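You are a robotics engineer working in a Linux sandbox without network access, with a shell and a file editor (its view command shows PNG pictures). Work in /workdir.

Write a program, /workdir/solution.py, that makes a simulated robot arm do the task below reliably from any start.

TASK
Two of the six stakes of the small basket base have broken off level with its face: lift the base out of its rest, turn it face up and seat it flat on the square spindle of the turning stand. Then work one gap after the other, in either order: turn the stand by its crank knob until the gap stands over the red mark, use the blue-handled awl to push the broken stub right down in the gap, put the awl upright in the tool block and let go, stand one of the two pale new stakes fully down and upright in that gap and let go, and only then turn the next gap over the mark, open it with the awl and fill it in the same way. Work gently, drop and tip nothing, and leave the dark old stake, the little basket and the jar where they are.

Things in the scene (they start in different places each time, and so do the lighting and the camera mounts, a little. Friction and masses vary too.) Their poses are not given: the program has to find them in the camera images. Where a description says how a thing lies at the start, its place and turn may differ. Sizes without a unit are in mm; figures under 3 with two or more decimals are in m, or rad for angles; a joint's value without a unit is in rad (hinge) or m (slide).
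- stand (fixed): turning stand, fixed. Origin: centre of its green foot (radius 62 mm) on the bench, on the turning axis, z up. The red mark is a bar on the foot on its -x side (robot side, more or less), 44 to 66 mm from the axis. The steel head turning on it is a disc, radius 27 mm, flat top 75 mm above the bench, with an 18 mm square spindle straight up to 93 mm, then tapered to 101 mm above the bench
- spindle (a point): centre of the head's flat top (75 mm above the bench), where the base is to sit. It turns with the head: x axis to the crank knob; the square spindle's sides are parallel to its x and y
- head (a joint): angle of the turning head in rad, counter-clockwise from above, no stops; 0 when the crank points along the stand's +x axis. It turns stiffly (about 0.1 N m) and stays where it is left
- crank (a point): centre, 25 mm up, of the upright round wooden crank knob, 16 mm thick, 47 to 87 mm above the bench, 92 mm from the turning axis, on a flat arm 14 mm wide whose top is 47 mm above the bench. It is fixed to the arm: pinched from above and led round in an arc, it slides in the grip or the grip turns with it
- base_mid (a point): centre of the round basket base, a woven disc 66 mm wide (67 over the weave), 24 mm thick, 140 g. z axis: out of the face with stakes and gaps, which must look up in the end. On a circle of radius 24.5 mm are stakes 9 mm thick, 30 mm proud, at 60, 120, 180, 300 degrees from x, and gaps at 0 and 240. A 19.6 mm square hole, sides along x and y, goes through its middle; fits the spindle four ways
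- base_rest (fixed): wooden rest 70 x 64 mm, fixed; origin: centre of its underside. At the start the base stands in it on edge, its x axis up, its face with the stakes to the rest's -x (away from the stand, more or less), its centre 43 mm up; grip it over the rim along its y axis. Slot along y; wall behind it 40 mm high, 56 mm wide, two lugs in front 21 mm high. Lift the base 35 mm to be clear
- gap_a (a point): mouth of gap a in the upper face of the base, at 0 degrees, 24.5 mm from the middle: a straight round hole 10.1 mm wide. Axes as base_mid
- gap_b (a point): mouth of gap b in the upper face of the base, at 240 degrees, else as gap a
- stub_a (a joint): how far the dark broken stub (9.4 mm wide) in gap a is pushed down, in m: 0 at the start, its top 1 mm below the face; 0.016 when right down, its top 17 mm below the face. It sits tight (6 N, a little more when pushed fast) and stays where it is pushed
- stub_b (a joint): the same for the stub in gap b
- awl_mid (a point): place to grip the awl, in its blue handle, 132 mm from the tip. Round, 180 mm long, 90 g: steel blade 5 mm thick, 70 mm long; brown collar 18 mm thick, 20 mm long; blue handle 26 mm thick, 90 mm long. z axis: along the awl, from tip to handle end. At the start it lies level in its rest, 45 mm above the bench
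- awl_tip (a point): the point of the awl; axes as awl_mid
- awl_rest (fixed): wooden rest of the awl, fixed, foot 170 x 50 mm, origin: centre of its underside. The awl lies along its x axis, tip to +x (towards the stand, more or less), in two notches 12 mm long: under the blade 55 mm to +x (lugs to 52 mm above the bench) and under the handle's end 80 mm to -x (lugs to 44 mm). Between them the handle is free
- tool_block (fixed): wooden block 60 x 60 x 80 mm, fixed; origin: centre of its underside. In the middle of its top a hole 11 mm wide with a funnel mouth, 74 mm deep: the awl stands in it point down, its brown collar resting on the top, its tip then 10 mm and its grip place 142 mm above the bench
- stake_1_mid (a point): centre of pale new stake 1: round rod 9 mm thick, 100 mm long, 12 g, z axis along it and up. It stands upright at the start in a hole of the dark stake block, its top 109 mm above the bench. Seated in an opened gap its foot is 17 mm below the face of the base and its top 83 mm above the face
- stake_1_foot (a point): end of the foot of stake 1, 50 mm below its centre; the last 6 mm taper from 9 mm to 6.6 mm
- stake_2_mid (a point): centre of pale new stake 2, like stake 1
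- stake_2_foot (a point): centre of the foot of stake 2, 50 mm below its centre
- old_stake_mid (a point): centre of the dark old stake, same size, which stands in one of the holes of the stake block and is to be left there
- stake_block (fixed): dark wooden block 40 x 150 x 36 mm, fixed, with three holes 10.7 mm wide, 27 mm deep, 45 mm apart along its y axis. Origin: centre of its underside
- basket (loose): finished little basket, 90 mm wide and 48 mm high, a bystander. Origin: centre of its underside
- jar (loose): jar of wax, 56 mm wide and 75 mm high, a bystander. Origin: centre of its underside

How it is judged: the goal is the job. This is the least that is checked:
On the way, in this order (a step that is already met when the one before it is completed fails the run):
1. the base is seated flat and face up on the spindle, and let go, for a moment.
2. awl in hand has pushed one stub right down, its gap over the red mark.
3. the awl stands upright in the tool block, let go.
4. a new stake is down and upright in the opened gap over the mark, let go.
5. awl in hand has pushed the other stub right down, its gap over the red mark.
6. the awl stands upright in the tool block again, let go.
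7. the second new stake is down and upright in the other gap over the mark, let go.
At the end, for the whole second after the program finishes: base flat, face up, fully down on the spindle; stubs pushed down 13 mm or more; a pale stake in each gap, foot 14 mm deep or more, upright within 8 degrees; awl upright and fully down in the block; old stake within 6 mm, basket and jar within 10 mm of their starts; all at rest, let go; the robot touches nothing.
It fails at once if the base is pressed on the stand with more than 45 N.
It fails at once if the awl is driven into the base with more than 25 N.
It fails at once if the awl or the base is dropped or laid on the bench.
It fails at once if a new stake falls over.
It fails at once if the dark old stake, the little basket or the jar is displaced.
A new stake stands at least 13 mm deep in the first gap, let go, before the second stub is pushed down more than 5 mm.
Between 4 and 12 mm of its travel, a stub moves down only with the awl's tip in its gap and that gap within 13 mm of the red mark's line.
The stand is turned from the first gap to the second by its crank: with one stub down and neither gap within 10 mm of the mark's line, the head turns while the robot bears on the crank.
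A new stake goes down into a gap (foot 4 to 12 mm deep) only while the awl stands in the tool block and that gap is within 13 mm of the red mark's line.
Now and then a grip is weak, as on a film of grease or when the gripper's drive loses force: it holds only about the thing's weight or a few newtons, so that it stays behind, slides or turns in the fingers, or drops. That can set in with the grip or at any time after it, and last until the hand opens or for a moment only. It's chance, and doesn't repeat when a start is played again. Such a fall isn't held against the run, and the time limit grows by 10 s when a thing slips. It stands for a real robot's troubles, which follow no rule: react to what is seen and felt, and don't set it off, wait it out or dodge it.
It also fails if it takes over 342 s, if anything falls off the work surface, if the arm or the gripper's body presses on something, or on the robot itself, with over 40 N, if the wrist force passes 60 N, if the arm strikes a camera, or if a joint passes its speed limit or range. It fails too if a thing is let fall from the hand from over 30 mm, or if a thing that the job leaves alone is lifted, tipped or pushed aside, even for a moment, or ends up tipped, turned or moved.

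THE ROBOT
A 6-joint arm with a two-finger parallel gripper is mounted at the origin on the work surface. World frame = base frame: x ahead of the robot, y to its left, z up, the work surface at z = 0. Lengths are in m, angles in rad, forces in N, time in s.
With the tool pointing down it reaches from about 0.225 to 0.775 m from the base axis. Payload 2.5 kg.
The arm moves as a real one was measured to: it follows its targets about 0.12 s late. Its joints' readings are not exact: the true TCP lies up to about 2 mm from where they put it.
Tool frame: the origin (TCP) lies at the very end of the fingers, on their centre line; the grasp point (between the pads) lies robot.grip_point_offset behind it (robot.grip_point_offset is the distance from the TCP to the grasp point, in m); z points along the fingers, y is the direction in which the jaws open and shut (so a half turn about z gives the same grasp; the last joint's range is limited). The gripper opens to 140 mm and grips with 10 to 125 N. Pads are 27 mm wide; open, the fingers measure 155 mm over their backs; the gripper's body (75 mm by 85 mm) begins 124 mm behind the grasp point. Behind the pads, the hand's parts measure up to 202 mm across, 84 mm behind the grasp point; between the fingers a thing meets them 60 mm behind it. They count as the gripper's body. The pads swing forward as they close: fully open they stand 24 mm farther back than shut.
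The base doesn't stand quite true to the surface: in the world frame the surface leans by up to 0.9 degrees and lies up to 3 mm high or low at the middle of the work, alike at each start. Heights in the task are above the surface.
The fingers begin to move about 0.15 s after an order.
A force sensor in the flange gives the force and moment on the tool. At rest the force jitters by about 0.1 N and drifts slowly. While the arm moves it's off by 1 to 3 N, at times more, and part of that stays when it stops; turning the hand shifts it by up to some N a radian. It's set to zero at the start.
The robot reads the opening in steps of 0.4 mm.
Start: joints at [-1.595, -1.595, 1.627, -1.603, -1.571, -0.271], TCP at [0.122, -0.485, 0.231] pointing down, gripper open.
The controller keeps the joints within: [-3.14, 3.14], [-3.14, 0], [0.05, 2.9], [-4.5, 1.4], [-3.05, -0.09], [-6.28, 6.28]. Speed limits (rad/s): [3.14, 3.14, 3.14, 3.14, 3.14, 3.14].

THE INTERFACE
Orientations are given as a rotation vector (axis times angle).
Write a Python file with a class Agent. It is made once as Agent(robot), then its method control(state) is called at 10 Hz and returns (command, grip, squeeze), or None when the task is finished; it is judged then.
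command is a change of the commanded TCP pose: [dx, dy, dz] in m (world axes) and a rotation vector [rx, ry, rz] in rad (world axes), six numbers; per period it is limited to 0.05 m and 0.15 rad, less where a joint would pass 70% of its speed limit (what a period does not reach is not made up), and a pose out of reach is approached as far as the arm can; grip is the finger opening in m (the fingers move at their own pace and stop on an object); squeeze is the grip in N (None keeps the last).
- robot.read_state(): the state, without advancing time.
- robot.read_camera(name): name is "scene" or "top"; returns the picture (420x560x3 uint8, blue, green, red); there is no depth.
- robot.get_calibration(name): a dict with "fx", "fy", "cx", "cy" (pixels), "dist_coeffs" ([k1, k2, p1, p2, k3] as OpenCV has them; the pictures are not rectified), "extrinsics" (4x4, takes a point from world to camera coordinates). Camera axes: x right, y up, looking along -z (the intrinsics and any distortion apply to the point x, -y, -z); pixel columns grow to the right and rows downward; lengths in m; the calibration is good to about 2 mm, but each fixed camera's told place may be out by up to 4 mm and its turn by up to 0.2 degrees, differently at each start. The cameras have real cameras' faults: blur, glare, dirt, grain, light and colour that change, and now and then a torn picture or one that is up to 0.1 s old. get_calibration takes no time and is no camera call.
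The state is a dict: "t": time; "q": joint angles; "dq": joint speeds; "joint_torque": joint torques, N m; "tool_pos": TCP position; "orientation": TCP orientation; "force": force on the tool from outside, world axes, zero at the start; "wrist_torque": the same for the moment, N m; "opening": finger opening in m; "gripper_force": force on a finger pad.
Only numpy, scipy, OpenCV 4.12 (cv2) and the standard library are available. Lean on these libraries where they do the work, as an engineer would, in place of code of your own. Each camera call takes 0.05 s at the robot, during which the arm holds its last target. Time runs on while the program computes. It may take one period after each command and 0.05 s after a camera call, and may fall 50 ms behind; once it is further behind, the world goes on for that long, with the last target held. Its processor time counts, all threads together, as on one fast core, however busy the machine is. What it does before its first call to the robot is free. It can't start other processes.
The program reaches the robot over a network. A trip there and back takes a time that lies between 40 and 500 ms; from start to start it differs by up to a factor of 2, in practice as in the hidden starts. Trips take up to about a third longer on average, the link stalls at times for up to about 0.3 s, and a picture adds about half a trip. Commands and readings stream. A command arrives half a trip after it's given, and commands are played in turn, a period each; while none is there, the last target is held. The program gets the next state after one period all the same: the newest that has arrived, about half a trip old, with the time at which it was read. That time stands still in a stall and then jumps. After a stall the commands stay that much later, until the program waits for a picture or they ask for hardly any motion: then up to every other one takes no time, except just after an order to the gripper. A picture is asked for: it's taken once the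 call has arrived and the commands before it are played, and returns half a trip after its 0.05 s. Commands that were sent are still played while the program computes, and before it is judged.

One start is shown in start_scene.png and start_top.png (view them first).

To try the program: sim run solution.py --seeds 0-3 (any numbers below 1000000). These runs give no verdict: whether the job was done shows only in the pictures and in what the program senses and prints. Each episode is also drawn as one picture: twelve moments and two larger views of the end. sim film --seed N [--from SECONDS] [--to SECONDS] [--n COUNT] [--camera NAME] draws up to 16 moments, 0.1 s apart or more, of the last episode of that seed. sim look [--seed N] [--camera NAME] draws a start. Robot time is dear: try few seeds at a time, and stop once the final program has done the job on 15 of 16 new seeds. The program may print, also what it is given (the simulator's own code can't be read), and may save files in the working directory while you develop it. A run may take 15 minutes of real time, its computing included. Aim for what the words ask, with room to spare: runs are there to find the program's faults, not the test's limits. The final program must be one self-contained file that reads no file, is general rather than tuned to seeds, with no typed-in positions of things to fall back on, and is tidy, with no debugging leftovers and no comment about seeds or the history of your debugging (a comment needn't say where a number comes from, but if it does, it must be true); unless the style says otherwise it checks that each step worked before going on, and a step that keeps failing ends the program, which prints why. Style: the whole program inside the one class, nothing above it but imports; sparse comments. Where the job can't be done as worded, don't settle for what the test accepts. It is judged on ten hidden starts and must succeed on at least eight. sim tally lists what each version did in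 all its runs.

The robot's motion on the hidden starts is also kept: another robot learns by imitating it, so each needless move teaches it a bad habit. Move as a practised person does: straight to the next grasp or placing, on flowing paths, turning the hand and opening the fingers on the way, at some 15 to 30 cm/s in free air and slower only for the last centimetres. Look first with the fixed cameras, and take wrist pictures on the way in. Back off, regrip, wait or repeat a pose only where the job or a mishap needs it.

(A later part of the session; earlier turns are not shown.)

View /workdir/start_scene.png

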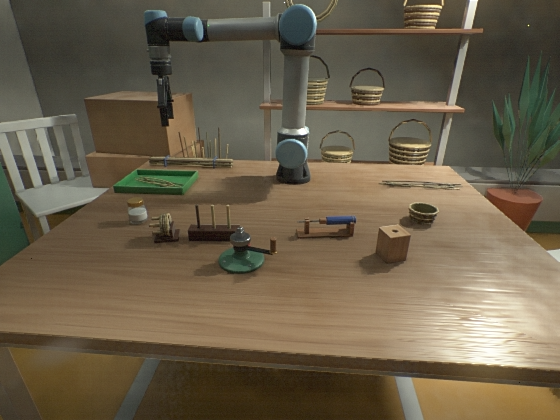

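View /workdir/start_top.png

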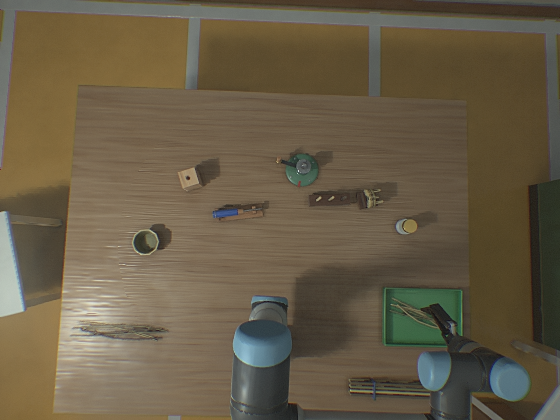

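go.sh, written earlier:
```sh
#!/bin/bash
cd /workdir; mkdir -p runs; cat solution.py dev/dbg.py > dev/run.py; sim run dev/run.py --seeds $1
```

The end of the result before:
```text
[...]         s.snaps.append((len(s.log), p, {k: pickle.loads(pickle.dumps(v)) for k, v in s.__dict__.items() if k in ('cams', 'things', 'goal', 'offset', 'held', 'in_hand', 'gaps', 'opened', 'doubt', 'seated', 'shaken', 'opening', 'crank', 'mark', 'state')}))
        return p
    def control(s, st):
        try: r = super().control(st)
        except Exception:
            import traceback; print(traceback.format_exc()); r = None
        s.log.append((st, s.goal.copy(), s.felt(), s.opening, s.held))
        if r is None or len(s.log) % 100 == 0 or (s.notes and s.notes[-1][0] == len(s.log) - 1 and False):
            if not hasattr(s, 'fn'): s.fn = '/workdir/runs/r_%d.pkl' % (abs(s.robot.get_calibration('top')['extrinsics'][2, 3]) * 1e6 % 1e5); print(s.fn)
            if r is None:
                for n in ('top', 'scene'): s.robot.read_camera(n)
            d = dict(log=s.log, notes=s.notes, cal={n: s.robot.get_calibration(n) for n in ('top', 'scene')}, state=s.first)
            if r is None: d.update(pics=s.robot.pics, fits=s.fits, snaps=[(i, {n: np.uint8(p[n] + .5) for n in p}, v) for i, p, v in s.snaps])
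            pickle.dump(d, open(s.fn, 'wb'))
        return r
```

```bash
cd /workdir && cat -n solution.py | sed -n '740,1097p'
```

```bash
cd /workdir && ./go.sh 3-6 2>&1 | tail -150
```

```text
   740	                raise self.Failure(f"the {name} cannot be made out in the pictures")
   741	
   742	        self.crank, self.mark = places["stand"][2:]
   743	        self.things = {name: self.flat(*x[:2], 0 if name == "stand" else x[2]) for name, x in places.items()}
   744	        self.things["base"] = self.things["rest"] @ self.base_in_rest()
   745	        self.things["awl"] = self.things["awl_rest"] @ self.awl_in_rest()
   746	        holes = [self.things["rack"] @ self.pose((0, y, 9)) for y in (-45, 0, 45)]
   747	        self.things["old"] = holes.pop(old)
   748	        self.things["stake_1"], self.things["stake_2"] = sorted(holes, key=lambda T: np.linalg.norm(T[:3, 3] - axis[:3, 3]))
   749	
   750	    def align_cameras(self, sightings, points):
   751	        """Corrects both cameras' poses, within their tolerances, so that their sightings meet."""
   752	        def corrected(x):
   753	            return {name: dict(cam, T=self.pose(2.5 * d[:3], 0.002 * d[3:]) @ cam["told"])
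   754	                    for (name, cam), d in zip(self.cams.items(), x[:12].reshape(2, 6))}
   755	
   756	        def residuals(x):
   757	            cams, xy = corrected(x), x[12:].reshape(-1, 2)
   758	            errors = np.concatenate([self.project(cams[cam], np.r_[xy[k], 40]) - uv for cam, k, uv in sightings]) / 0.15
   759	            return np.r_[errors / (1 + (errors / 2) ** 2) ** 0.35, x[:12]]
   760	        x = least_squares(residuals, np.r_[np.zeros(12), np.ravel(points)], method="lm", ftol=1e-4, max_nfev=500).x
   761	        self.note("align", residuals(x).round(1))
   762	        self.cams = corrected(x)
   763	        return x[12:].reshape(-1, 2)
   764	
   765	    def register_hand(self):
   766	        """Measures where the cameras see the fingers against where the arm puts them."""
   767	        fingers = self.put(self.hand(self.goal), self.finger_parts(self.opening))
   768	        for _ in range(3):
   769	            pics = self.pictures(("top", "scene"))
   770	            feats = {n: self.features(pic) for n, pic in pics.items()}
   771	            start = self.match_both(feats, fingers, self.grid((1, 0, 0), (0, 1, 0), 10, 1))[1]
   772	            views = [(self.cams[n], pic, self.scenery()) for n, pic in pics.items()]
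   773	            shift, quality = self.fit(views, lambda x: self.put(self.pose(x), fingers), start, [1, 1, 1], [5, 5, 1], 6, True)
   774	            self.note("hand", start, shift, quality)
   775	            if quality > 0.7:
   776	                self.correct_arm(np.eye(3), shift, 0.9)
   777	                return
   778	        raise self.Failure("the fingers cannot be made out in the pictures")
   779	
   780	    def check_work(self):
   781	        """Measures the base on the stand and checks what has been done so far."""
   782	        pics = self.pictures(("top", "scene"))
   783	        self.check_standing(pics["scene"])
   784	        base, axis = self.things["base"], self.things["stand"]
   785	        masked = self.scenery(self.STAKES + ("awl", "block")) + self.arm_parts()
   786	        views = [(self.cams[n], pic, masked if n == "top" else self.scenery(self.STAKES)) for n, pic in pics.items()]
   787	
   788	        def placed(x):
   789	            return self.flat(*(axis[:2, 3] + x[:2]), self.yaw_of(base) + x[2], 87)
   790	
   791	        def model(x):
   792	            return self.put(axis, self.stand_parts(self.crank + x[3], self.mark)) + self.put(placed(x), self.parts("base"))
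   793	        x, quality = self.fit(views, model, np.zeros(4), [1, 1, 0.04, 0.015], [0.6, 0.6, 0.05, 0.03], 5)
   794	        self.note("base", x[:2], np.degrees(x[2:]), quality, np.degrees(self.turn_needed(self.gaps[0]) - x[2]))
   795	        if quality < 0.5:
   796	            raise self.Failure("the base is not seen on the stand")
   797	        self.things["base"], self.crank = placed(x), self.crank + x[3]
   798	        if not self.opened and abs(self.turn_needed(self.gaps[0])) > np.radians(12):
   799	            self.turned = False
   800	            raise self.Mishap("the gap is not over the mark")
   801	
   802	    def check_standing(self, pic):
   803	        for name in self.STAKES + (("awl",) if self.opened or not self.gaps else ()):
   804	            if self.stands(name) and self.standing(name, self.things[name], pic)[0] < -0.2:
   805	                if self.standing(name, self.things[name], self.pictures(("scene",), 3)["scene"])[0] < -0.2:
   806	                    raise self.Failure(f"the {name} no longer stands where it was put")
   807	
   808	    def standing(self, name, T, pic):
   809	        """Mean hue vote for a rod that stands in a hole, 0 if hidden, and its pose at the lean that suits best."""
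   810	        cam = self.cams["scene"]
   811	        window = (*np.int32(self.project(cam, self.apply(T, 80 * self.UP))) - 60, 120, 120)
   812	        others = self.scenery([n for n in ("base", "rack", "old", *self.STAKES) if n != name])
   813	        votes = self.hue_votes(name, pic, window) * (1 - self.mask(cam, others + self.arm_parts()[-2:], window, 0))
   814	        guesses = []
   815	        for lean in np.linspace(-0.07, 0.07, 9):
   816	            pose = self.pose(T[:3, 3], (lean, 0, 0))
   817	            (x, y, w, h), outline = self.outline(name, pose)
   818	            under = votes[y - window[1]:, x - window[0]:][:h, :w]
   819	            guesses.append(((under * outline).sum() / (((under != 0) * outline).sum() + 10), pose))
   820	        self.note("standing", name, max(g[0] for g in guesses))
   821	        return max(guesses, key=lambda c: c[0])
   822	
   823	    def inspect(self, cameras):
   824	        """Measures how the held thing lies in the hand; it can only slide along the pads and turn between them."""
   825	        pics = self.pictures(cameras)
   826	        hand, name = self.hand(self.goal), self.held
   827	        fingers = self.put(hand, self.finger_parts(self.WIDTH[name]))
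   828	        neighbours = self.scenery([n for n in self.STAKES if self.stands(n)])
   829	        start = self.find_in_hand(pics["scene"], neighbours)
   830	        room = 1.2 if start is self.in_hand and not self.shaken else 4
   831	
   832	        def moved(x):
   833	            return self.pose(x[:3], (0, x[3], 0)) @ start
   834	        views = [(self.cams[n], pic, neighbours if n == "scene" else []) for n, pic in pics.items()]
   835	        x, quality = self.fit(views, lambda x: fingers + self.put(hand @ moved(x), self.parts(name)), np.zeros(4), [1, 1, 1, 0.015],
   836	                              [room, 1.5 if len(views) > 1 else 0.05, room, 0.02 * room], 5 if room < 2 else 8)
   837	        found = moved(x)
   838	        change = found @ np.linalg.inv(self.in_hand)
   839	        self.note("inspect", name, change[:3, 3], np.degrees(np.arctan2(change[0, 2], change[2, 2])), quality, "foot", (hand @ found - hand @ self.in_hand)[:3, 3], room)
   840	        if name in self.STAKES and room < 2:
   841	            found[0, 3] = (found[0, 3] + self.in_hand[0, 3]) / 2
   842	        if len(views) > 1 and room < 2:
   843	            self.correct_arm([hand[:3, 1]], [x[1]], 0.7)
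   844	            found[1, 3] -= x[1]
   845	        self.in_hand, self.shaken = found, False
   846	
   847	    def find_in_hand(self, pic, masked):
   848	        """The pose in the hand that covers most of the held thing's hue; the known pose unless another is clearly better."""
   849	        cam, hand, name = self.cams["scene"], self.hand(self.goal), self.held
   850	        near = "_a" if (np.linalg.inv(cam["T"])[:3, 3] - hand[:3, 3]) @ hand[:3, 1] > 0 else "_b"
   851	        masked = masked + self.put(hand, [p for p in self.finger_parts(self.WIDTH[name]) if p[0].endswith(near)])
   852	        window = (*np.int32(self.project(cam, hand[:3, 3])) - 75, 150, 150)
   853	        votes = self.hue_votes(name, pic, window) * (1 - self.mask(cam, masked, window, 0))
   854	        slides = self.grid((1, 0, 0), (0, 0, 1), 30, 1.5)
   855	        shifts = self.project(cam, self.apply(hand, slides)) - self.project(cam, hand[:3, 3])
   856	        guesses = []
   857	        for turn in np.radians(np.arange(-30, 31, 2.5) if name in self.STAKES else np.arange(-80, 81, 4)):
   858	            T = self.pose(turn=(0, turn, 0)) @ self.in_hand
   859	            (x, y, _, _), outline = self.outline(name, hand @ T)
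   860	            sums = cv2.remap(cv2.matchTemplate(votes, outline, cv2.TM_CCORR), np.float32(shifts + (x, y) - window[:2]), None, cv2.INTER_LINEAR)
   861	            if abs(turn) < 1e-6:
   862	                known = sums[len(sums) // 2, len(sums) // 2]
   863	            _, score, _, (j, i) = cv2.minMaxLoc(sums - outline.sum() * (0.0012 * np.linalg.norm(slides, axis=2) + 0.06 * abs(turn)))
   864	            guesses.append((score, self.pose(slides[i, j]) @ T))
   865	        score, T = max(guesses, key=lambda c: c[0])
   866	        self.note("votes", known, score)
   867	        return T if score > known + 0.07 * abs(known) else self.in_hand
   868	
   869	    def outline(self, name, T):
   870	        """Window and coverage, in the scene camera, of the part of a thing that has its hue."""
   871	        cam, parts = self.cams["scene"], self.put(T, [p for p in self.parts(name) if name != "awl" or p[0] == "handle"])
   872	        window = self.window(cam, parts, 1)
   873	        return window, cv2.resize(np.float32(self.draw(cam, parts, window, 3) > 0), window[2:], interpolation=cv2.INTER_AREA)
   874	
   875	    def hue_votes(self, name, pic, window):
   876	        """Per pixel, from -1 (bench) to 1 (the thing's own hue, however it is lit); 0 where it cannot tell."""
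   877	        x, y, w, h = window
   878	        patch = self.soft(cv2.getRectSubPix(pic, (w, h), (x + (w - 1) / 2, y + (h - 1) / 2)), 0.5)
   879	        blue, green, red = np.log((patch + 6) / (self.bench_colour(pic) + 6)).transpose(2, 0, 1)
   880	        if name == "awl":
   881	            return np.float32(np.clip((blue - green - 0.42) / 0.15, -1, 1))
   882	        woody = cv2.erode(np.uint8((blue - red < 0.27) & (green - red < 0.22) & (green > -0.9)), np.ones((2, 2))) > 0
   883	        yellow = green - 0.62 * red - 0.38 * blue
   884	        return np.float32(np.clip((yellow - np.median(np.r_[yellow[woody], 0]) - 0.02) / 0.03, -1, 1) * woody)
   885	
   886	    @staticmethod
   887	    def bench_colour(pic):
   888	        return np.median(pic[170:280:4, 150:410:4], axis=(0, 1))
   889	
   890	    def seen_in_holder(self, name, pics):
   891	        if name in self.STAKES:
   892	            holes = [self.things["rack"] @ self.pose((0, y, 9)) for y in (-45, 0, 45)] + [self.pose(self.gap_point(self.STUB_DOWN))]
   893	            free = [T for T in holes if all(np.linalg.norm(T[:3, 3] - other[:3, 3]) > 8 for other in self.things.values())]
   894	            vote, T = max((self.standing(name, T, pics["scene"]) for T in free), key=lambda c: c[0])
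   895	            return T if vote > 0.25 else None
   896	        feats = self.features_without(pics, self.arm_parts())
   897	        if name == "awl":
   898	            homes = dict(awl_rest=[self.things["awl_rest"] @ self.awl_in_rest() @ self.pose(d * self.UP) for d in range(-18, 19, 6)],
   899	                         block=[self.things["block"] @ self.pose(10 * self.UP)])
   900	        else:
   901	            homes = dict(rest=[self.things["rest"] @ self.pose((0, y, 0)) @ self.base_in_rest() @ self.flat(0, 0, -y / 33) for y in range(-12, 13, 4)],
   902	                         stand=[self.things["stand"] @ self.flat(0, 0, self.crank + k * np.pi / 2, 87) for k in range(4)])
   903	        for holder, poses in homes.items():
   904	            support = self.scenery([holder])
   905	            options = [support + self.put(T, self.parts(name)) for T in poses]
   906	            k = self.choose(feats, options, self.cams) if len(poses) > 1 else 0
   907	            if self.choose(feats, [support, options[k]], self.cams):
   908	                T = self.fit_loose(name, poses[k], pics, holder)
   909	                if T is not None:
   910	                    return poses[k] if holder == "block" else T
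   911	        return None
   912	
   913	    def seen_lying(self, name, pics):
   914	        """Searches the bench for a fallen thing; a rod that fell upright has its foot nearer to where it fell."""
   915	        on_side = (0, np.pi / 2, 0)
   916	        if name == "base":
   917	            postures = [(self.pose(12 * self.UP), 20), (self.pose(42 * self.UP, (np.pi, 0, 0)), 20)]
   918	            postures += [(self.pose(33 * self.UP, on_side) @ self.flat(0, 0, k * np.pi / 3), 20) for k in range(6)]
   919	        else:
   920	            postures = [(self.pose((-90, 0, 13), on_side) if name == "awl" else self.pose((-50, 0, 4.5), on_side), 8)]
   921	        feats = self.features_without(pics, self.arm_parts() + self.scenery())
   922	        guesses = [(*self.search(feats, self.put(T, self.parts(name)), np.radians(np.arange(0, 360, step))), T) for T, step in postures]
   923	        score, place, T = max(guesses, key=lambda c: c[0])
   924	        self.note("lying", [round(g[0], 2) for g in guesses], place)
   925	        if score < 0.2:
   926	            return None
   927	        if name in self.STAKES and (place[:2] - self.lost_at[:2]) @ self.polar(1, place[2])[:2] < 0:
   928	            place[2] += np.pi
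   929	        T = self.fit_loose(name, self.flat(*place) @ T, pics, None, 0.3)
   930	        again = None if T is None else self.fit_loose(name, T, self.pictures(("top", "scene")), None, 0.3)
   931	        return again if again is not None and np.linalg.norm(again[:3, 3] - T[:3, 3]) < 2.5 else None
   932	
   933	    def fit_loose(self, name, T, pics, holder, freedom=1.5):
   934	        """Fits all six freedoms of a thing that is not in the hand; `freedom` is the room in height and tilt."""
   935	        middle = self.apply(T, self.grip_point(name) * 0.6)
   936	        lever = 25 if name == "base" else 60
   937	
   938	        def moved(x):
   939	            return self.pose(middle + x[:3], x[3:] / lever) @ self.pose(-middle) @ T
   940	        support, masked = self.scenery([holder]), self.arm_parts() + self.scenery([n for n in self.things if n != holder])
   941	        views = [(self.cams[n], pic, masked) for n, pic in pics.items()]
   942	        x, quality = self.fit(views, lambda x: support + self.put(moved(x), self.parts(name)), np.zeros(6), np.ones(6),
   943	                              [4, 4, freedom, 2 * freedom, 2 * freedom, 4], 8)
   944	        self.note("loose", x, quality)
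   945	        return moved(x) if quality > 0.5 else None
   946	
   947	    def features_without(self, pics, parts):
   948	        return {n: self.features(pic) * (1 - self.mask(self.cams[n], parts, (0, 0, 560, 420), 1))[..., None] for n, pic in pics.items()}
   949	
   950	    def arm_parts(self):
   951	        parts = []
   952	        for a, b, radius in self.arm(self.goal)[2]:
   953	            T = self.pose(a, Rotation.align_vectors([b - a], [self.UP])[0].as_rotvec())
   954	            parts += self.put(T, [self.rod("steel", radius, (-20, np.linalg.norm(b - a) + 20), (0, 0, 0))])
   955	        return parts
   956	
   957	    def scenery(self, names=None):
   958	        return [p for name, T in self.things.items() if names is None or name in names for p in self.put(T, self.parts(name))]
   959	
   960	    def pictures(self, names, count=1):
   961	        """One picture per camera, freed of colour fringes; a grainy one is averaged with more."""
   962	        pics = {}
   963	        for name in names:
   964	            frames = [np.float32(self.robot.read_camera(name)) for _ in range(count)]
   965	            yellow = np.log(frames[0][170:280, 150:410] + 6) @ np.float32([-0.38, 1, -0.62])
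   966	            grain = np.median(abs(self.soft(yellow, 0.7) - self.soft(yellow, 2.5)))
   967	            self.note("grain", name, grain)
   968	            frames += [np.float32(self.robot.read_camera(name)) for _ in range(count, min(3, 1 + int(grain / 0.006)))]
   969	            frames = np.array(frames)
   970	            level = frames.mean((1, 2), keepdims=True)
   971	            frames *= level.mean(0) / level
   972	            pic = np.median(frames, axis=0) if len(frames) > 1 else frames[0]
   973	            centre = self.cams[name]["K"][:2, 2]
   974	            for channel, k in zip((0, 2), self.FRINGE[name]):
   975	                warp = np.c_[(1 + k) * np.eye(2), -k * centre]
   976	                pic[..., channel] = cv2.warpAffine(pic[..., channel], warp, (560, 420), flags=cv2.INTER_CUBIC, borderMode=cv2.BORDER_REPLICATE)
   977	            pics[name] = np.clip(pic, 0, 255)
   978	        return pics
   979	
   980	    @staticmethod
   981	    def features(pic):
   982	        bench = cv2.resize(cv2.medianBlur(np.uint8(pic[::2, ::2]), 31), pic.shape[1::-1])
   983	        return np.log((pic + 6) / (np.float32(bench) + 6)) @ np.float32([[1 / 3] * 3, [1.5, 0, -1.5], [0, 3, -3]]).T
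   984	
   985	    def painted(self, cam, parts, window):
   986	        palette = np.float32(np.vstack([(0, 0, 0), np.repeat(list(self.PAINT.values()), 6, 0)]))
   987	        return cv2.resize(palette[self.draw(cam, parts, window, 2)], tuple(window[2:]), interpolation=cv2.INTER_AREA)
   988	
   989	    @staticmethod
   990	    def unshade(feat):
   991	        return feat - np.float32([0.7, 0, 0]) * cv2.blur(feat, (7, 7))
   992	
   993	    def likeness(self, cam, feat, parts, reach):
   994	        """Correlation of the painted parts with a picture for all shifts within `reach`, and the first shift."""
   995	        x, y, w, h = window = self.window(cam, parts, 4)
   996	        painted = self.painted(cam, parts, window)
   997	        support = cv2.dilate(np.float32(painted.any(2)), np.ones((3, 3)))
   998	        template = self.unshade(cv2.GaussianBlur(painted, (0, 0), 0.5)) * support[..., None]
   999	        rx, ry = np.broadcast_to(reach, 2)
  1000	        x0, y0 = max(x - rx, 0), max(y - ry, 0)
  1001	        patch = self.unshade(feat[y0:y + h + ry, x0:x + w + rx])
  1002	        energy, own = cv2.matchTemplate((patch ** 2).sum(2), support, cv2.TM_CCORR), (template ** 2).sum() + 1e-3
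  1003	        return cv2.matchTemplate(patch, template, cv2.TM_CCORR) / np.sqrt(own * (energy + 0.1 * own)), np.array([x0 - x, y0 - y], float)
  1004	
  1005	    def match(self, cam, feat, parts, reach):
  1006	        scores, first = self.likeness(cam, feat, parts, reach)
  1007	        _, score, _, at = cv2.minMaxLoc(scores)
  1008	        return score, first + at
  1009	
  1010	    def match_both(self, feats, parts, moves):
  1011	        """Best summed likeness in the cameras over a grid of moves of the parts, and that move."""
  1012	        middle, total = np.vstack([v[:-1] for _, v in parts]).mean(0), 0
  1013	        for name, feat in feats.items():
  1014	            cam = self.cams[name]
  1015	            shifts = self.project(cam, middle + moves) - self.project(cam, middle)
  1016	            scores, first = self.likeness(cam, feat, parts, np.int32(abs(shifts).max((0, 1))) + 2)
  1017	            total = total + cv2.remap(scores, np.float32(shifts - first), None, cv2.INTER_LINEAR)
  1018	        _, score, _, (j, i) = cv2.minMaxLoc(total)
  1019	        return score / len(feats), moves[i, j]
  1020	
  1021	    @staticmethod
  1022	    def grid(u, v, reach, step):
  1023	        s = np.arange(-reach, reach + 1, step)
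  1024	        return s[:, None, None] * np.array(u, float) + s[None, :, None] * np.array(v, float)
  1025	
  1026	    def choose(self, feats, options, names):
  1027	        """Index of the option that looks most like the pictures."""
  1028	        misfit = 0
  1029	        for name in names:
  1030	            cam = self.cams[name]
  1031	            x, y, w, h = window = self.window(cam, sum(options, []), 3)
  1032	            seen = feats[name][y:y + h, x:x + w].any(2)
  1033	            patch = self.unshade(feats[name][y:y + h, x:x + w])[seen].ravel()
  1034	            looks = np.array([self.unshade(self.soft(self.painted(cam, o, window), 0.7))[seen].ravel() for o in options])
  1035	            usual = looks.mean(0)
  1036	            rest, own = patch - usual * (patch @ usual) / (usual @ usual + 1e-6), looks - usual
  1037	            misfit = misfit - own @ rest / (np.linalg.norm(own, axis=1) + 1e-6)
  1038	        return np.argmin(misfit)
  1039	
  1040	    def search(self, feats, parts, yaws, towards=None):
  1041	        """Score and place (x, y, yaw) at which the parts look most like the pictures, anywhere in reach."""
  1042	        def facing(point, yaw, least):
  1043	            return towards is None or np.cos(yaw - np.arctan2(*(towards - point[:2])[::-1])) > least
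  1044	        top, z = self.cams["top"], np.vstack([v[:-1] for _, v in parts])[:, 2].mean()
  1045	        rough, found = [], []
  1046	        for y in (-420, -140, 140, 420):
  1047	            middle = np.array([530, y, z])
  1048	            for yaw in (a for a in yaws if facing(middle, a, -0.4)):
  1049	                score, shift = self.match(top, feats["top"], self.put(self.flat(530, y, yaw), parts), (42, 70))
  1050	                rough.append((score, self.slide(top, middle, shift)[:2], yaw))
  1051	        moves = self.grid((1, 0, 0), (0, 1, 0), 48, 3)
  1052	        for _, point, yaw in sorted((c for c in rough if facing(*c[1:], 0)), key=lambda c: -c[0])[:8]:
  1053	            for a in yaw + np.array((-0.13, 0, 0.13) if len(yaws) > 1 else (0,)):
  1054	                score, move = self.match_both(feats, self.put(self.flat(*point, a), parts), moves)
  1055	                found.append((score, np.r_[point + move[:2], a]))
  1056	        found.sort(key=lambda c: -c[0])
  1057	        self.note("second", [c[0] for c in found if np.linalg.norm(c[1][:2] - found[0][1][:2]) > 30][:1])
  1058	        return found[0]
  1059	
  1060	    def explain(self, view, parts, blur, fingers_count=False):
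  1061	        """Explains a (camera, picture, parts to mask) view by drawn parts.
  1062	
  1063	        Each visible face gets the colour that suits it best; the background is filled in from around the parts.
  1064	        """
  1065	        cam, pic, masked = view
  1066	        u, v, w, h = window = self.window(cam, parts, 7)
  1067	        seen, labels = 1 - self.mask(cam, masked, window, 1), self.draw(cam, parts, window, 6)
  1068	        used = np.union1d([0, 1], np.flatnonzero(np.bincount(labels.ravel()) >= 4))
  1069	        index = np.zeros(256, int)
  1070	        index[used] = np.arange(len(used))
  1071	        cell = np.arange(h * 6)[:, None] // 6 * w + np.arange(w * 6) // 6
  1072	        cover = np.bincount((cell * len(used) + index[labels]).ravel(), minlength=w * h * len(used))
  1073	        cover = self.soft(np.float32(cover.reshape(h, w, -1)) / 36, blur)
  1074	        blue, green, red = self.bench_colour(pic) + 1
  1075	        channels = np.float32([[.33, .34, .33], [-1, 0, 1], [-1.0 * green / blue, 2.5, -1.62 * green / red]])
  1076	        image = pic[v:v + h, u:u + w] @ channels.T
  1077	        mean = image.mean((0, 1))
  1078	        outside = np.dstack([image, np.ones((h, w), np.float32)]) * (seen * (cover[..., 0] > 0.965))[..., None]
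  1079	        filled = self.soft(outside, 1.3) + 0.02 * self.soft(outside, 4) + 1e-5 * np.r_[mean, 1]
  1080	        back = np.float32(filled[..., :3] / filled[..., 3:])
  1081	        image = self.soft(image, np.sqrt(blur ** 2 - 0.16))
  1082	        A, b = cover[..., 1:].reshape(w * h, -1), (image - cover[..., :1] * back).reshape(-1, 3)
  1083	        weight = near = (seen * (cover[..., 0] < 0.99)).ravel()
  1084	        if near.sum() < 10:
  1085	            return None
  1086	        paint, face = np.divmod(used[1:] - 1, 6)
  1087	        strip = np.isin(np.array(list(self.PAINT))[paint], self.SHADED) & (face >= 2)
  1088	        alike = (paint[:, None] == paint) & strip[:, None] & strip
  1089	        ridge = 0.01 * np.eye(len(paint)) + np.array(self.TIE)[:, None, None] * (np.diag(alike.sum(1)) - alike)
  1090	        for _ in range(2):
  1091	            solve = np.linalg.inv((A.T * weight) @ A + ridge) @ (A.T * weight)
  1092	            colours = mean + np.einsum("ckp,pc->kc", solve, b - A.sum(1, keepdims=True) * mean)
  1093	            residual = b - A @ colours
  1094	            error = (residual ** 2).sum(1)
  1095	            noise = np.median(error[near > 0]) + 2
  1096	            weight = near / (1 + error / (20 * noise))
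  1097	        palette = np.zeros((256, 1, 4), np.float32)
```

```text
    63.7 stub touched 97.86
    67.1 stub down 81.13
    72.1 awl stood 10.65 True
    75.7 standing stake_1 0.66
    75.7 standing awl 0.6
    75.7 base [-0.05 -0.62] [-0.34 -0.4 ] 0.92 2.03
    79.3 votes 41.5 41.5
    79.3 inspect stake_2 [-0.08  0.   -0.55] -0.24 0.88 foot [ 0.   -0.46  0.55] 1.2
    83.8 stake 0 0 82.2 True
    85.2 standing stake_1 0.64
    85.2 standing stake_2 0.62
    85.2 standing awl 0.61
seed 4: ran (89.37 s, 3.67 s of it while the program computed)
  peaks (forces smoothed over 0.04 s; joint_speed as a share of its limit): {'wrist_N': 10.71, 'joint_speed': 0.5}
  printed:
    6.6 hand [ 0. -3.  0.] [-1.41 -1.47  0.79] 0.96
    6.6 offset [-1.36 -1.43  0.3 ] [-1.36 -1.43  0.3 ]
    11.0 votes 184.45 192.11
    11.0 inspect base [-2.34 -0.    1.46] 2.05 0.97 foot [-0.11  0.72 -2.79] 1.2
    /workdir/runs/r_84764.pkl
    15.5 base seated 87.59 True
    15.9 turn 65.35
    21.3 crank gave 0.37 1.08 [-0.72  0.8   0.  ]
    21.3 offset [-1.19 -1.62  0.3 ] [ 0.17 -0.19  0.  ]
    24.3 base [-0.31  0.81] [-0.68 -0.08] 0.94 0.68
    27.8 votes 136.81 141.45
    27.8 inspect awl [-1.45  0.06  1.76] -0.3 0.95 foot [ 0.06 -0.46 -2.27] 1.2
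    27.8 offset [-1.16 -1.6   0.3 ] [0.04 0.02 0.  ]
    30.3 stub touched 98.14
    33.8 stub down 81.31
    38.4 awl stood 10.95 True
    41.9 standing awl 0.54
    41.9 base [-0.33  0.64] [-0.15 -0.21] 0.94 0.83
    45.3 votes 43.66 43.82
    45.3 inspect stake_1 [ 0.47 -0.   -0.8 ] -0.3 0.96 foot [-0.   0.   0.8] 1.2
    49.9 stake 0 0 82.65 True
    50.4 turn 120.83
    56.1 crank gave 0.1 -0.93 [-1.24 -1.22  0.  ]
    56.1 offset [-1.13 -1.56  0.3 ] [0.03 0.04 0.  ]
    59.7 standing stake_1 0.69
    59.7 base [-0.4  -0.72] [0.55 0.1 ] 0.93 -0.55
    62.7 votes 128.65 147.5
    62.7 inspect awl [ 0.97 -0.04  0.08] -0.62 0.95 foot [-0.04 -0.67  0.63] 4
    65.3 stub touched 98.03
    69.0 stub down 81.04
    73.6 awl stood 10.74 True
    77.5 standing stake_1 0.75
    77.5 standing awl 0.56
    77.5 base [-0.24 -0.62] [ 0.41 -0.19] 0.91 -0.96
    81.2 votes 49.02 49.02
    81.2 inspect stake_2 [ 1.41 -0.   -0.64] -1.02 0.91 foot [-0.   -0.18  0.65] 1.2
    85.8 stake 0 0 82.44 True
    87.2 standing stake_1 0.74
    87.2 standing stake_2 0.72
    87.2 standing awl 0.58
seed 5: ran (101.14 s, 4.27 s of it while the program computed)
  peaks (forces smoothed over 0.04 s; joint_speed as a share of its limit): {'wrist_N': 10.66, 'joint_speed': 0.46}
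  printed:
    7.1 hand [0. 0. 0.] [ 0.31 -1.56 -0.48] 0.95
    7.1 offset [ 0.3  -1.51 -0.18] [ 0.3  -1.51 -0.18]
    12.2 votes 214.36 230.46
    12.2 inspect base [-1.78  0.    4.78] 4.53 0.57 foot [-0.49 -1.83 -4.88] 4
    13.8 votes 232.37 233.93
    13.8 inspect base [-1.19 -0.    0.2 ] -0.03 0.73 foot [ 0.2   0.75 -0.92] 1.2
    /workdir/runs/r_78969.pkl
    21.7 base seated 84.29 True
    22.2 turn 98.3
    27.6 crank gave -2.71 -4.75 [1.25 0.85 0.  ]
    27.6 offset [ 1.57 -0.65 -0.18] [1.27 0.86 0.  ]
    31.4 base [-0.47  0.44] [-1.52 -0.19] 0.89 1.52
    Mishap: the grip is weak
    36.5 votes 211.05 211.05
    36.5 inspect awl [0.54 0.77 0.44] 0.1 0.96 foot [-0.77 -0.29 -0.69] 1.2
    36.5 offset [ 1.17 -0.37 -0.18] [-0.4   0.28  0.  ]
    39.9 stub touched 97.46
    43.8 stub down 80.45
    48.5 awl stood 10.29 True
    51.9 standing awl 0.75
    51.9 base [-0.7   0.47] [0.08 0.  ] 0.88 1.44
    55.2 votes 71.72 71.72
    55.2 inspect stake_1 [-0.69 -0.   -0.43] 0.66 0.91 foot [ 0.   -0.34  0.43] 1.2
    60.3 stake 0 0 82.32 True
    60.7 turn 121.44
    67.0 crank gave 1.39 1.45 [-1.41  1.03  0.  ]
    67.0 offset [ 1.58 -0.98 -0.18] [ 0.41 -0.61  0.  ]
    69.6 standing stake_1 0.85
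    69.6 base [-0.42  0.17] [-0.56 -0.71] 0.92 0.56
    73.2 votes 204.78 222.39
    73.2 inspect awl [ 0.02 -0.89 -0.02] -0.36 0.96 foot [-0.89 -0.81  0.03] 4
    76.6 stub touched 97.14
    80.2 stub down 80.45
    85.1 awl stood 10.1 True
    88.7 standing stake_1 0.87
    88.7 standing awl 0.75
    88.7 base [-1.08 -0.24] [0.17 0.61] 0.9 0.4
    92.1 votes 72.53 72.53
    92.1 inspect stake_2 [ 0.51 -0.   -0.42] -0.72 0.83 foot [-0.   -0.61  0.43] 1.2
    97.1 stake 0 0 82.14 True
    98.6 standing stake_1 0.86
    98.6 standing stake_2 0.88
    98.6 standing awl 0.74
seed 6: ran (87.19 s, 3.65 s of it while the program computed)
  peaks (forces smoothed over 0.04 s; joint_speed as a share of its limit): {'wrist_N': 12.51, 'joint_speed': 0.41}
  printed:
    6.3 hand [ 0. -3.  0.] [ 1.01 -2.43 -0.33] 0.95
    6.3 offset [ 0.98 -2.35 -0.13] [ 0.98 -2.35 -0.13]
    10.9 votes 285.09 291.96
    10.9 inspect base [-0.01 -0.    0.11] -0.25 0.88 foot [ 0.02 -0.1  -0.05] 1.2
    /workdir/runs/r_82979.pkl
    15.0 base seated 88.95 True
    15.4 turn 73.53
    20.1 crank gave 0.5 0.23 [-0.78 -0.91  0.  ]
    20.1 offset [ 1.19 -2.1  -0.13] [0.21 0.25 0.  ]
    23.8 base [-0.5  0.6] [ 0.54 -0.34] 0.91 -0.54
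    27.6 votes 95.33 96.15
    27.6 inspect awl [ 0.59 -1.37  1.15] 0.0 0.95 foot [-1.37  1.24 -0.4 ] 1.2
    27.6 offset [ 0.35 -1.71 -0.13] [-0.84  0.4   0.  ]
    30.3 stub touched 98.25
    34.0 stub down 81.37
    38.5 awl stood 10.91 True
    41.4 standing awl 0.17
    41.4 base [-0.45  0.94] [0.02 0.09] 0.91 -0.56
    44.2 votes 38.07 39.16
    44.2 inspect stake_1 [ 1.2 -0.  -0.3] -0.32 0.91 foot [-0.   0.7  0.3] 1.2
    48.8 stake 0 0 82.34 True
    49.2 turn 119.44
    55.8 crank gave 0.31 -1.58 [ 1.42 -0.98  0.  ]
    55.8 offset [ 0.25 -1.59 -0.13] [-0.1   0.12  0.  ]
    58.9 standing stake_1 0.52
    58.9 base [-0.99 -0.05] [0.91 0.29] 0.91 -0.91
    62.2 votes 74.05 78.32
    62.2 inspect awl [ 0.55 -0.43 -0.39] -0.08 0.94 foot [-0.43 -0.08  0.67] 1.2
    62.2 offset [ 0.07 -1.67 -0.13] [-0.18 -0.08  0.  ]
    65.0 stub touched 98.05
    68.5 stub down 81.28
    73.2 awl stood 10.74 True
    76.4 standing stake_1 0.45
    76.4 standing awl 0.23
    76.4 base [-1.2   0.19] [-1.09  0.06] 0.91 0.19
    79.6 votes 33.06 33.48
    79.6 inspect stake_2 [ 0.93 -0.   -0.4 ] -0.12 0.93 foot [-0.    0.74  0.4 ] 1.2
    84.0 stake 0 0 82.31 True
    85.3 standing stake_1 0.73
    85.3 standing stake_2 0.59
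    85.3 standing awl 0.26
seed 3 drawn, picture: /workdir/pics/film_30_3.png
seed 4 drawn, picture: /workdir/pics/film_30_4.png
seed 5 drawn, picture: /workdir/pics/film_30_5.png
seed 6 drawn, picture: /workdir/pics/film_30_6.png
4 run
```

View /workdir/pics/film_30_5.png

```bash
cd /workdir && export OMP_NUM_THREADS=1; python dev/lg.py 78969 11-23-2; cat dev/sn2.py; python - <<'E'
import pickle
d=pickle.load(open('runs/r_217.pkl','rb'))
for i,a in d['notes']:
    if a[0] not in ('second','found','align','fitted','travel','grain'): print(i,a)
E
```

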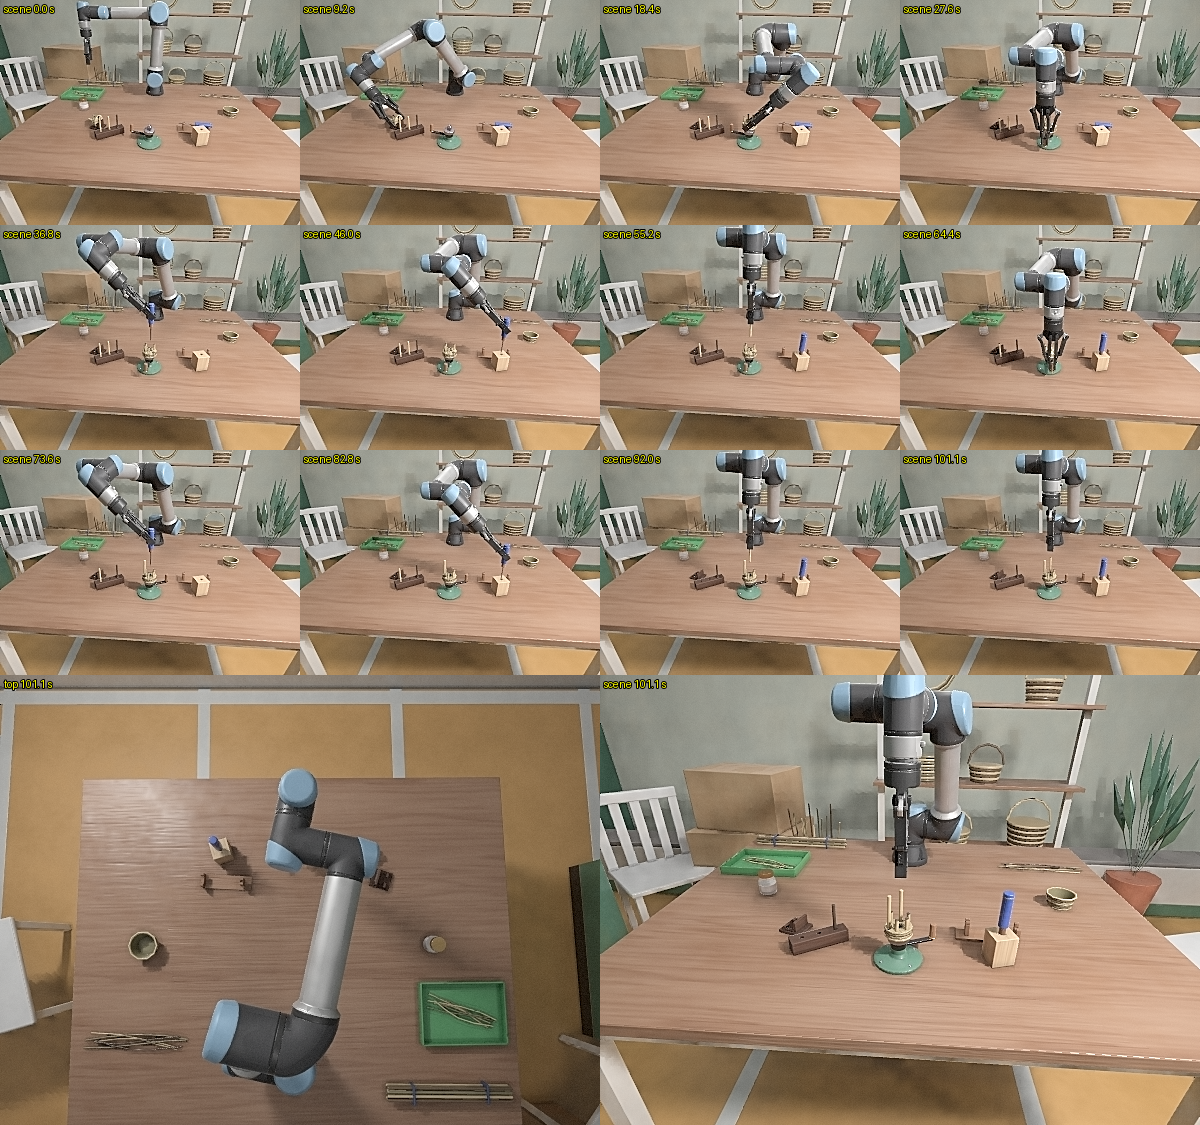

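```text

11.1 [666.8 -79.6 182.2] [ 636.4 -154.6  171.9] F [ 2.1  0.3 -0.7] T [-7. -7. -4.] 65.6 14.6
11.3 [680.8 -44.8 179. ] [ 650.3 -120.1  178.3] F [ 0.7  1.5 -2.7] T [ 42. -21.   1.] 65.6 14.6
11.5 [692.4 -16.  164.8] [663.1 -88.3 181.1] F [ 1.   1.2 -1.1] T [ 83. -32.   4.] 65.6 14.6
11.7 [695.3  -8.8 141.9] [678.2 -50.7 178.8] F [ 2.4  0.9 -1.7] T [131. -43.   7.] 65.6 14.6
11.9 [695.3  -8.8 131. ] [690.3 -20.6 166.3] F [ 2.6  2.4 -3.2] T [183. -52.   9.] 65.6 14.6
12.1 [695.3  -8.8 131. ] [694.8  -9.2 144.8] F [ 2.4  3.3 -5.1] T [195. -52.  12.] 65.6 14.6
13.1 [695.4  -8.2 135.8] [695.2  -8.7 130.8] F [ 1.8  1.8 -4. ] T [182. -46.  10.] 65.6 14.6
13.3 [695.7  -7.1 143.7] [695.2  -8.6 131.4] F [ 1.6  1.9 -4.3] T [178. -47.  10.] 65.6 14.6
13.5 [695.7  -7.1 135.8] [695.3  -7.9 136.3] F [ 2.   2.3 -4.2] T [180. -45.  12.] 65.6 14.6
13.7 [695.7  -7.1 135.8] [695.8  -7.3 141.3] F [ 1.9  1.5 -2.6] T [153. -43.  11.] 65.6 14.6
14.5 [695.6  -7.7 125.3] [695.7  -7.  135.6] F [ 2.1  2.  -3.2] T [165. -48.  11.] 65.6 14.6
14.7 [695.5  -7.8 119.7] [695.7  -7.3 133.8] F [ 1.9  1.6 -3. ] T [161. -43.   8.] 65.6 14.6
14.9 [695.5  -7.9 116.9] [695.5  -7.7 125.5] F [ 1.8  1.6 -4.1] T [169. -47.  10.] 65.6 14.6
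15.1 [695.5  -7.9 115.3] [695.4  -7.8 118.9] F [ 1.5  1.6 -3.7] T [166. -43.   8.] 65.6 14.6
15.3 [695.5  -7.9 113.7] [695.4  -7.8 117. ] F [ 1.2  2.2 -3.5] T [169. -44.  10.] 65.6 14.6
15.5 [695.5  -7.9 112.1] [695.4  -7.8 115.2] F [ 1.4  1.9 -3.7] T [166. -45.   9.] 65.6 14.6
15.7 [695.5  -7.9 110.5] [695.5  -7.8 113.9] F [ 1.8  1.9 -3.6] T [166. -45.   9.] 65.6 14.6
15.9 [695.5  -7.9 108.9] [695.4  -7.8 112.3] F [ 1.2  2.1 -2.8] T [155. -39.   9.] 65.6 14.7
16.1 [695.5  -7.9 107.3] [695.4  -8.  110.7] F [ 1.3  0.2 -2.8] T [114. -31.  11.] 65.6 14.6
16.3 [695.5  -7.9 105.7] [695.5  -8.2 109.3] F [ 1.3 -1.1 -1.4] T [ 47. -13.  10.] 65.6 14.6
16.5 [695.5  -8.  105.4] [695.5  -8.5 108. ] F [ 1.1 -2.9  0.4] T [-30.   7.  10.] 65.6 14.6
16.7 [695.4  -8.2 105.1] [695.6  -8.8 106.7] F [ 0.9 -3.8  1.2] T [-81.  14.  20.] 65.6 14.4
16.9 [695.4  -8.4 104.8] [695.6  -9.  106.1] F [ 0.6 -3.7  1.8] T [-74.  15.  14.] 65.6 14.2
17.1 [695.3  -8.7 104.5] [695.5  -9.1 105.8] F [-0.3 -3.9  2.2] T [-87.  33.   3.] 65.6 14.2
17.3 [695.2  -8.9 104.2] [695.4  -9.2 105.5] F [-0.7 -2.9  2.5] T [-78.  49.  -8.] 65.6 14.2
17.5 [695.1  -9.  103.9] [695.3  -9.4 105.3] F [-0.9 -2.5  2.5] T [-71.  64. -21.] 65.6 14.3
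17.7 [694.9  -9.2 103.6] [695.1  -9.6 104.9] F [-1.6 -2.1  2.6] T [-67.  80. -33.] 65.6 14.3
17.9 [694.8  -9.3 103.3] [695.   -9.7 104.6] F [-1.8 -2.1  2.7] T [-65.  92. -43.] 65.6 14.3
18.1 [694.6  -9.5 103. ] [694.8  -9.8 104.4] F [-2.1 -1.9  2.9] T [-65. 103. -50.] 65.6 14.3
18.3 [694.4  -9.6 102.7] [694.7  -9.9 104.1] F [-2.6 -1.5  3.3] T [-65. 109. -56.] 65.6 14.3
18.5 [694.3  -9.7 102.4] [694.6 -10.  103.9] F [-2.2 -0.6  4.7] T [-69. 113. -58.] 65.6 14.4
18.7 [694.1  -9.7 102.1] [694.5 -10.1 103.7] F [-2.   0.2  6. ] T [-72. 111. -55.] 65.6 14.5
18.9 [693.9  -9.9  99.5] [694.  -10.3 102.6] F [-1.3 -2.7 -2.1] T [ 19.  48. -27.] 65.6 14.0
19.1 [693.8 -10.1  94.5] [693.9 -10.3 102.2] F [-0.6 -2.4 -2.2] T [ 31.  26. -13.] 65.6 14.0
19.3 [693.8 -10.2  93.9] [693.8 -10.4 100.3] F [ 0.  -1.7 -2.3] T [49. 15. -9.] 65.6 14.1
19.5 [693.7 -10.3  93.2] [693.7 -10.4  95.5] F [ 1.  -1.7 -3.3] T [ 76. -12.   2.] 65.6 14.1
19.7 [693.7 -10.3  92.5] [693.6 -10.5  94. ] F [ 1.4 -0.4 -2.4] T [ 91. -20.   4.] 65.6 14.1
19.9 [693.7 -10.3  91.8] [693.6 -10.5  93.2] F [ 1.5 -0.3 -2.6] T [103. -23.   5.] 65.6 14.1
20.1 [693.7 -10.3  91.1] [693.6 -10.5  92.5] F [ 1.1 -0.  -2.8] T [108. -22.   5.] 65.6 14.1
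20.3 [693.7 -10.3  90.4] [693.6 -10.5  91.8] F [ 1.1  0.  -2.7] T [110. -19.   3.] 65.6 14.1
20.5 [693.7 -10.3  89.7] [693.6 -10.5  91.1] F [ 1.2 -0.  -2.8] T [111. -20.   2.] 65.6 14.1
20.7 [693.7 -10.4  89. ] [693.6 -10.5  90.4] F [ 0.8 -0.4 -2.6] T [110. -18.  -1.] 65.6 14.1
20.9 [693.7 -10.4  88.3] [693.5 -10.5  89.7] F [ 0.8 -0.1 -2.6] T [111. -17.  -2.] 65.6 14.1
21.1 [693.7 -10.4  87.6] [693.5 -10.5  89. ] F [ 1.1 -0.2 -2.5] T [113. -16.  -2.] 65.6 14.1
21.3 [693.7 -10.4  86.9] [693.5 -10.5  88.4] F [ 1.4  0.  -2.5] T [114. -19.  -2.] 65.6 14.1
21.5 [693.7 -10.4  86.7] [693.5 -10.5  87.5] F [ 1.4  0.3 -2.8] T [119. -19.  -2.] 65.6 14.1
21.7 [693.7 -10.4  87. ] [693.5 -10.5  87. ] F [ 0.6  1.5 -0.7] T [102.   6. -19.] 65.6 14.2
21.9 [693.7 -10.4  87. ] [693.6 -10.4  86.9] F [0.2 1.9 0.3] T [ 92.  21. -28.] 65.6 14.2
22.1 [693.7 -10.4  87. ] [693.6 -10.4  86.9] F [ 2.2  1.9 -2.3] T [138. -41.  12.] 69.8 0.0
22.3 [695.7  -2.9  96.1] [693.6 -10.4  87. ] F [ 2.2  2.2 -2. ] T [138. -40.  12.] 86.2 0.0
22.5 [699.7  12.1 114.3] [693.6 -10.2  87.1] F [ 2.1  1.7 -2.4] T [139. -40.  11.] 86.2 0.0
22.7 [702.5  22.4 137.1] [695.2  -4.2  94.5] F [ 1.7  1.8 -2.6] T [138. -37.  10.] 86.2 0.0
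22.9 [699.9  12.3 174. ] [699.    9.2 110.7] F [ 1.5  1.3 -2.7] T [133. -37.   8.] 86.2 0.0
import pickle,sys,numpy as np,cv2
sys.path.insert(0,'.');sys.path.insert(0,'dev')
from solution import Agent
from off import Fake
t=[]
for arg in sys.argv[1:]:
    r,lo,hi=arg.split('-')
    d=pickle.load(open('runs/r_%s.pkl'%r,'rb')); a=Agent(Fake(d))
    for i,p,v in d['snaps'][1:]:
        if not float(lo)<=v['state']['t']<=float(hi): continue
        u=a.project(v['cams']['scene'],v['things']['stand'][:3,3]+[0,0,140]).round()
        c=cv2.getRectSubPix(p['scene'],(80,90),(u[0],u[1])); c=np.uint8(np.clip(c*(120/c.mean()),0,255)); c=cv2.resize(c,None,fx=6,fy=6,interpolation=cv2.INTER_CUBIC)
        if v['held']:
          for _,vv in a.put(a.hand(v['goal'])@v['in_hand'],a.parts(v['held']))[:5]:
            q=(a.project(v['cams']['scene'],vv[:-1])-(u[0]-39.5,u[1]-44.5)+.5)*6; cv2.polylines(c,[cv2.convexHull(np.int32(q))],True,(0,0,255),1)
        cv2.putText(c,'%s %.1f'%(r,v['state']['t']),(2,530),0,.6,(0,255,255)); t.append(c)
while len(t)%4: t.append(0*c)
cv2.imwrite('pics/a.png',np.vstack([np.hstack(t[i:i+4]) for i in range(0,len(t),4)]))
24 ('hand', array([0., 0., 0.]), array([ 0.35636593, -1.74236892,  0.96362514]), np.float64(0.9514941029776801))
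24 ('offset', array([ 0.34518203, -1.68768783,  0.36779586]), array([ 0.34518203, -1.68768783,  0.36779586]))
63 ('votes', np.float32(147.35944), 157.0959302368164)
63 ('inspect', 'base', array([-1.2545331 , -0.0030363 ,  0.35776341]), np.float64(0.4383241194338297), np.float64(0.9125500873049555), 'foot', array([-0.05192144,  0.65489593, -1.1630731 ]), 1.2)
101 ('base seated', np.float64(88.75771159102572), True)
106 ('turn', np.float64(88.20973771690431))
159 ('crank gave', np.float64(-0.16968396872603955), np.float64(-1.7014448198916434), array([0.91498212, 1.04896422, 0.        ]))
159 ('offset', array([ 0.41202518, -1.61105675,  0.36779586]), array([0.06684315, 0.07663109, 0.        ]))
195 ('base', array([-0.51216915,  0.50603328]), array([-0.27303777,  0.30371307]), np.float64(0.8988899867836531), np.float64(0.27303777001395574))
224 ('votes', np.float32(112.240135), 112.2401351928711)
224 ('inspect', 'awl', array([-0.68060106, -0.12527876,  0.59877553]), np.float64(-0.22146558401650285), np.float64(0.9335115209873915), 'foot', array([-0.12527876, -0.55940272, -0.90274348]), 1.2)
224 ('offset', array([ 0.33634281, -1.57196842,  0.36779586]), array([-0.07568237,  0.03908832,  0.        ]))
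240 ('stub touched', np.float64(98.90904216829276))
274 ('stub down', np.float64(82.10662734457765))
316 ('awl stood', np.float64(11.682354087548106), True)
350 ('standing', 'awl', np.float32(0.6066583))
350 ('base', array([-0.79341944,  0.3836641 ]), array([0.58877908, 0.01244852]), np.float64(0.9025229205886327), np.float64(-0.3157413078873755))
375 ('votes', np.float32(42.58398), 42.583980560302734)
375 ('inspect', 'stake_1', array([-0.07471378, -0.00057003, -0.40409165]), np.float64(-0.28668182824166805), np.float64(0.9062858722523176), 'foot', array([-0.00057003, -0.52002714,  0.40520572]), 1.2)
417 ('stake', 0, 0, np.float64(82.27622961276975), True)
421 ('turn', np.float64(119.68425869211265))
485 ('crank gave', np.float64(-0.484338325862597), np.float64(-0.10582347757474832), array([-1.54307413,  0.78061657,  0.        ]))
485 ('offset', array([ 0.15850358, -1.40461025,  0.36779586]), array([-0.17783923,  0.16735817,  0.        ]))
516 ('standing', 'stake_1', np.float32(0.10881845))
516 ('base', array([ 0.15720986, -0.42387457]), array([-1.68997433,  0.57794964]), np.float64(0.8927457935959358), np.float64(1.6899743289668465))
541 ('votes', np.float32(111.31134), 114.56474392089844)
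541 ('inspect', 'awl', array([ 0.84189311, -0.02434735, -0.25018598]), np.float64(-0.30624269470031534), np.float64(0.9361399439068342), 'foot', array([-0.02434735, -0.2764392 ,  0.77407347]), 1.2)
541 ('offset', array([ 0.14926754, -1.40850111,  0.36779586]), array([-0.00923604, -0.00389086,  0.        ]))
562 ('stub touched', np.float64(97.86222598823343))
596 ('stub down', np.float64(81.12878019791847))
646 ('awl stood', np.float64(10.651697529601933), True)
682 ('standing', 'stake_1', np.float32(0.6582535))
682 ('standing', 'awl', np.float32(0.6038353))
682 ('base', array([-0.05086641, -0.61651645]), array([-0.33774983, -0.40383983]), np.float64(0.9160636587912129), np.float64(2.027724163098798))
712 ('votes', np.float32(41.502945), 41.50294494628906)
712 ('inspect', 'stake_2', array([-8.34574783e-02,  3.71171603e-05, -5.51814160e-01]), np.float64(-0.23979593442188551), np.float64(0.8782181640741192), 'foot', array([ 3.71171603e-05, -4.55941735e-01,  5.52593627e-01]), 1.2)
755 ('stake', 0, 0, np.float64(82.1993147695892), True)
769 ('standing', 'stake_1', np.float32(0.6369506))
769 ('standing', 'stake_2', np.float32(0.6193745))
769 ('standing', 'awl', np.float32(0.6124885))
```

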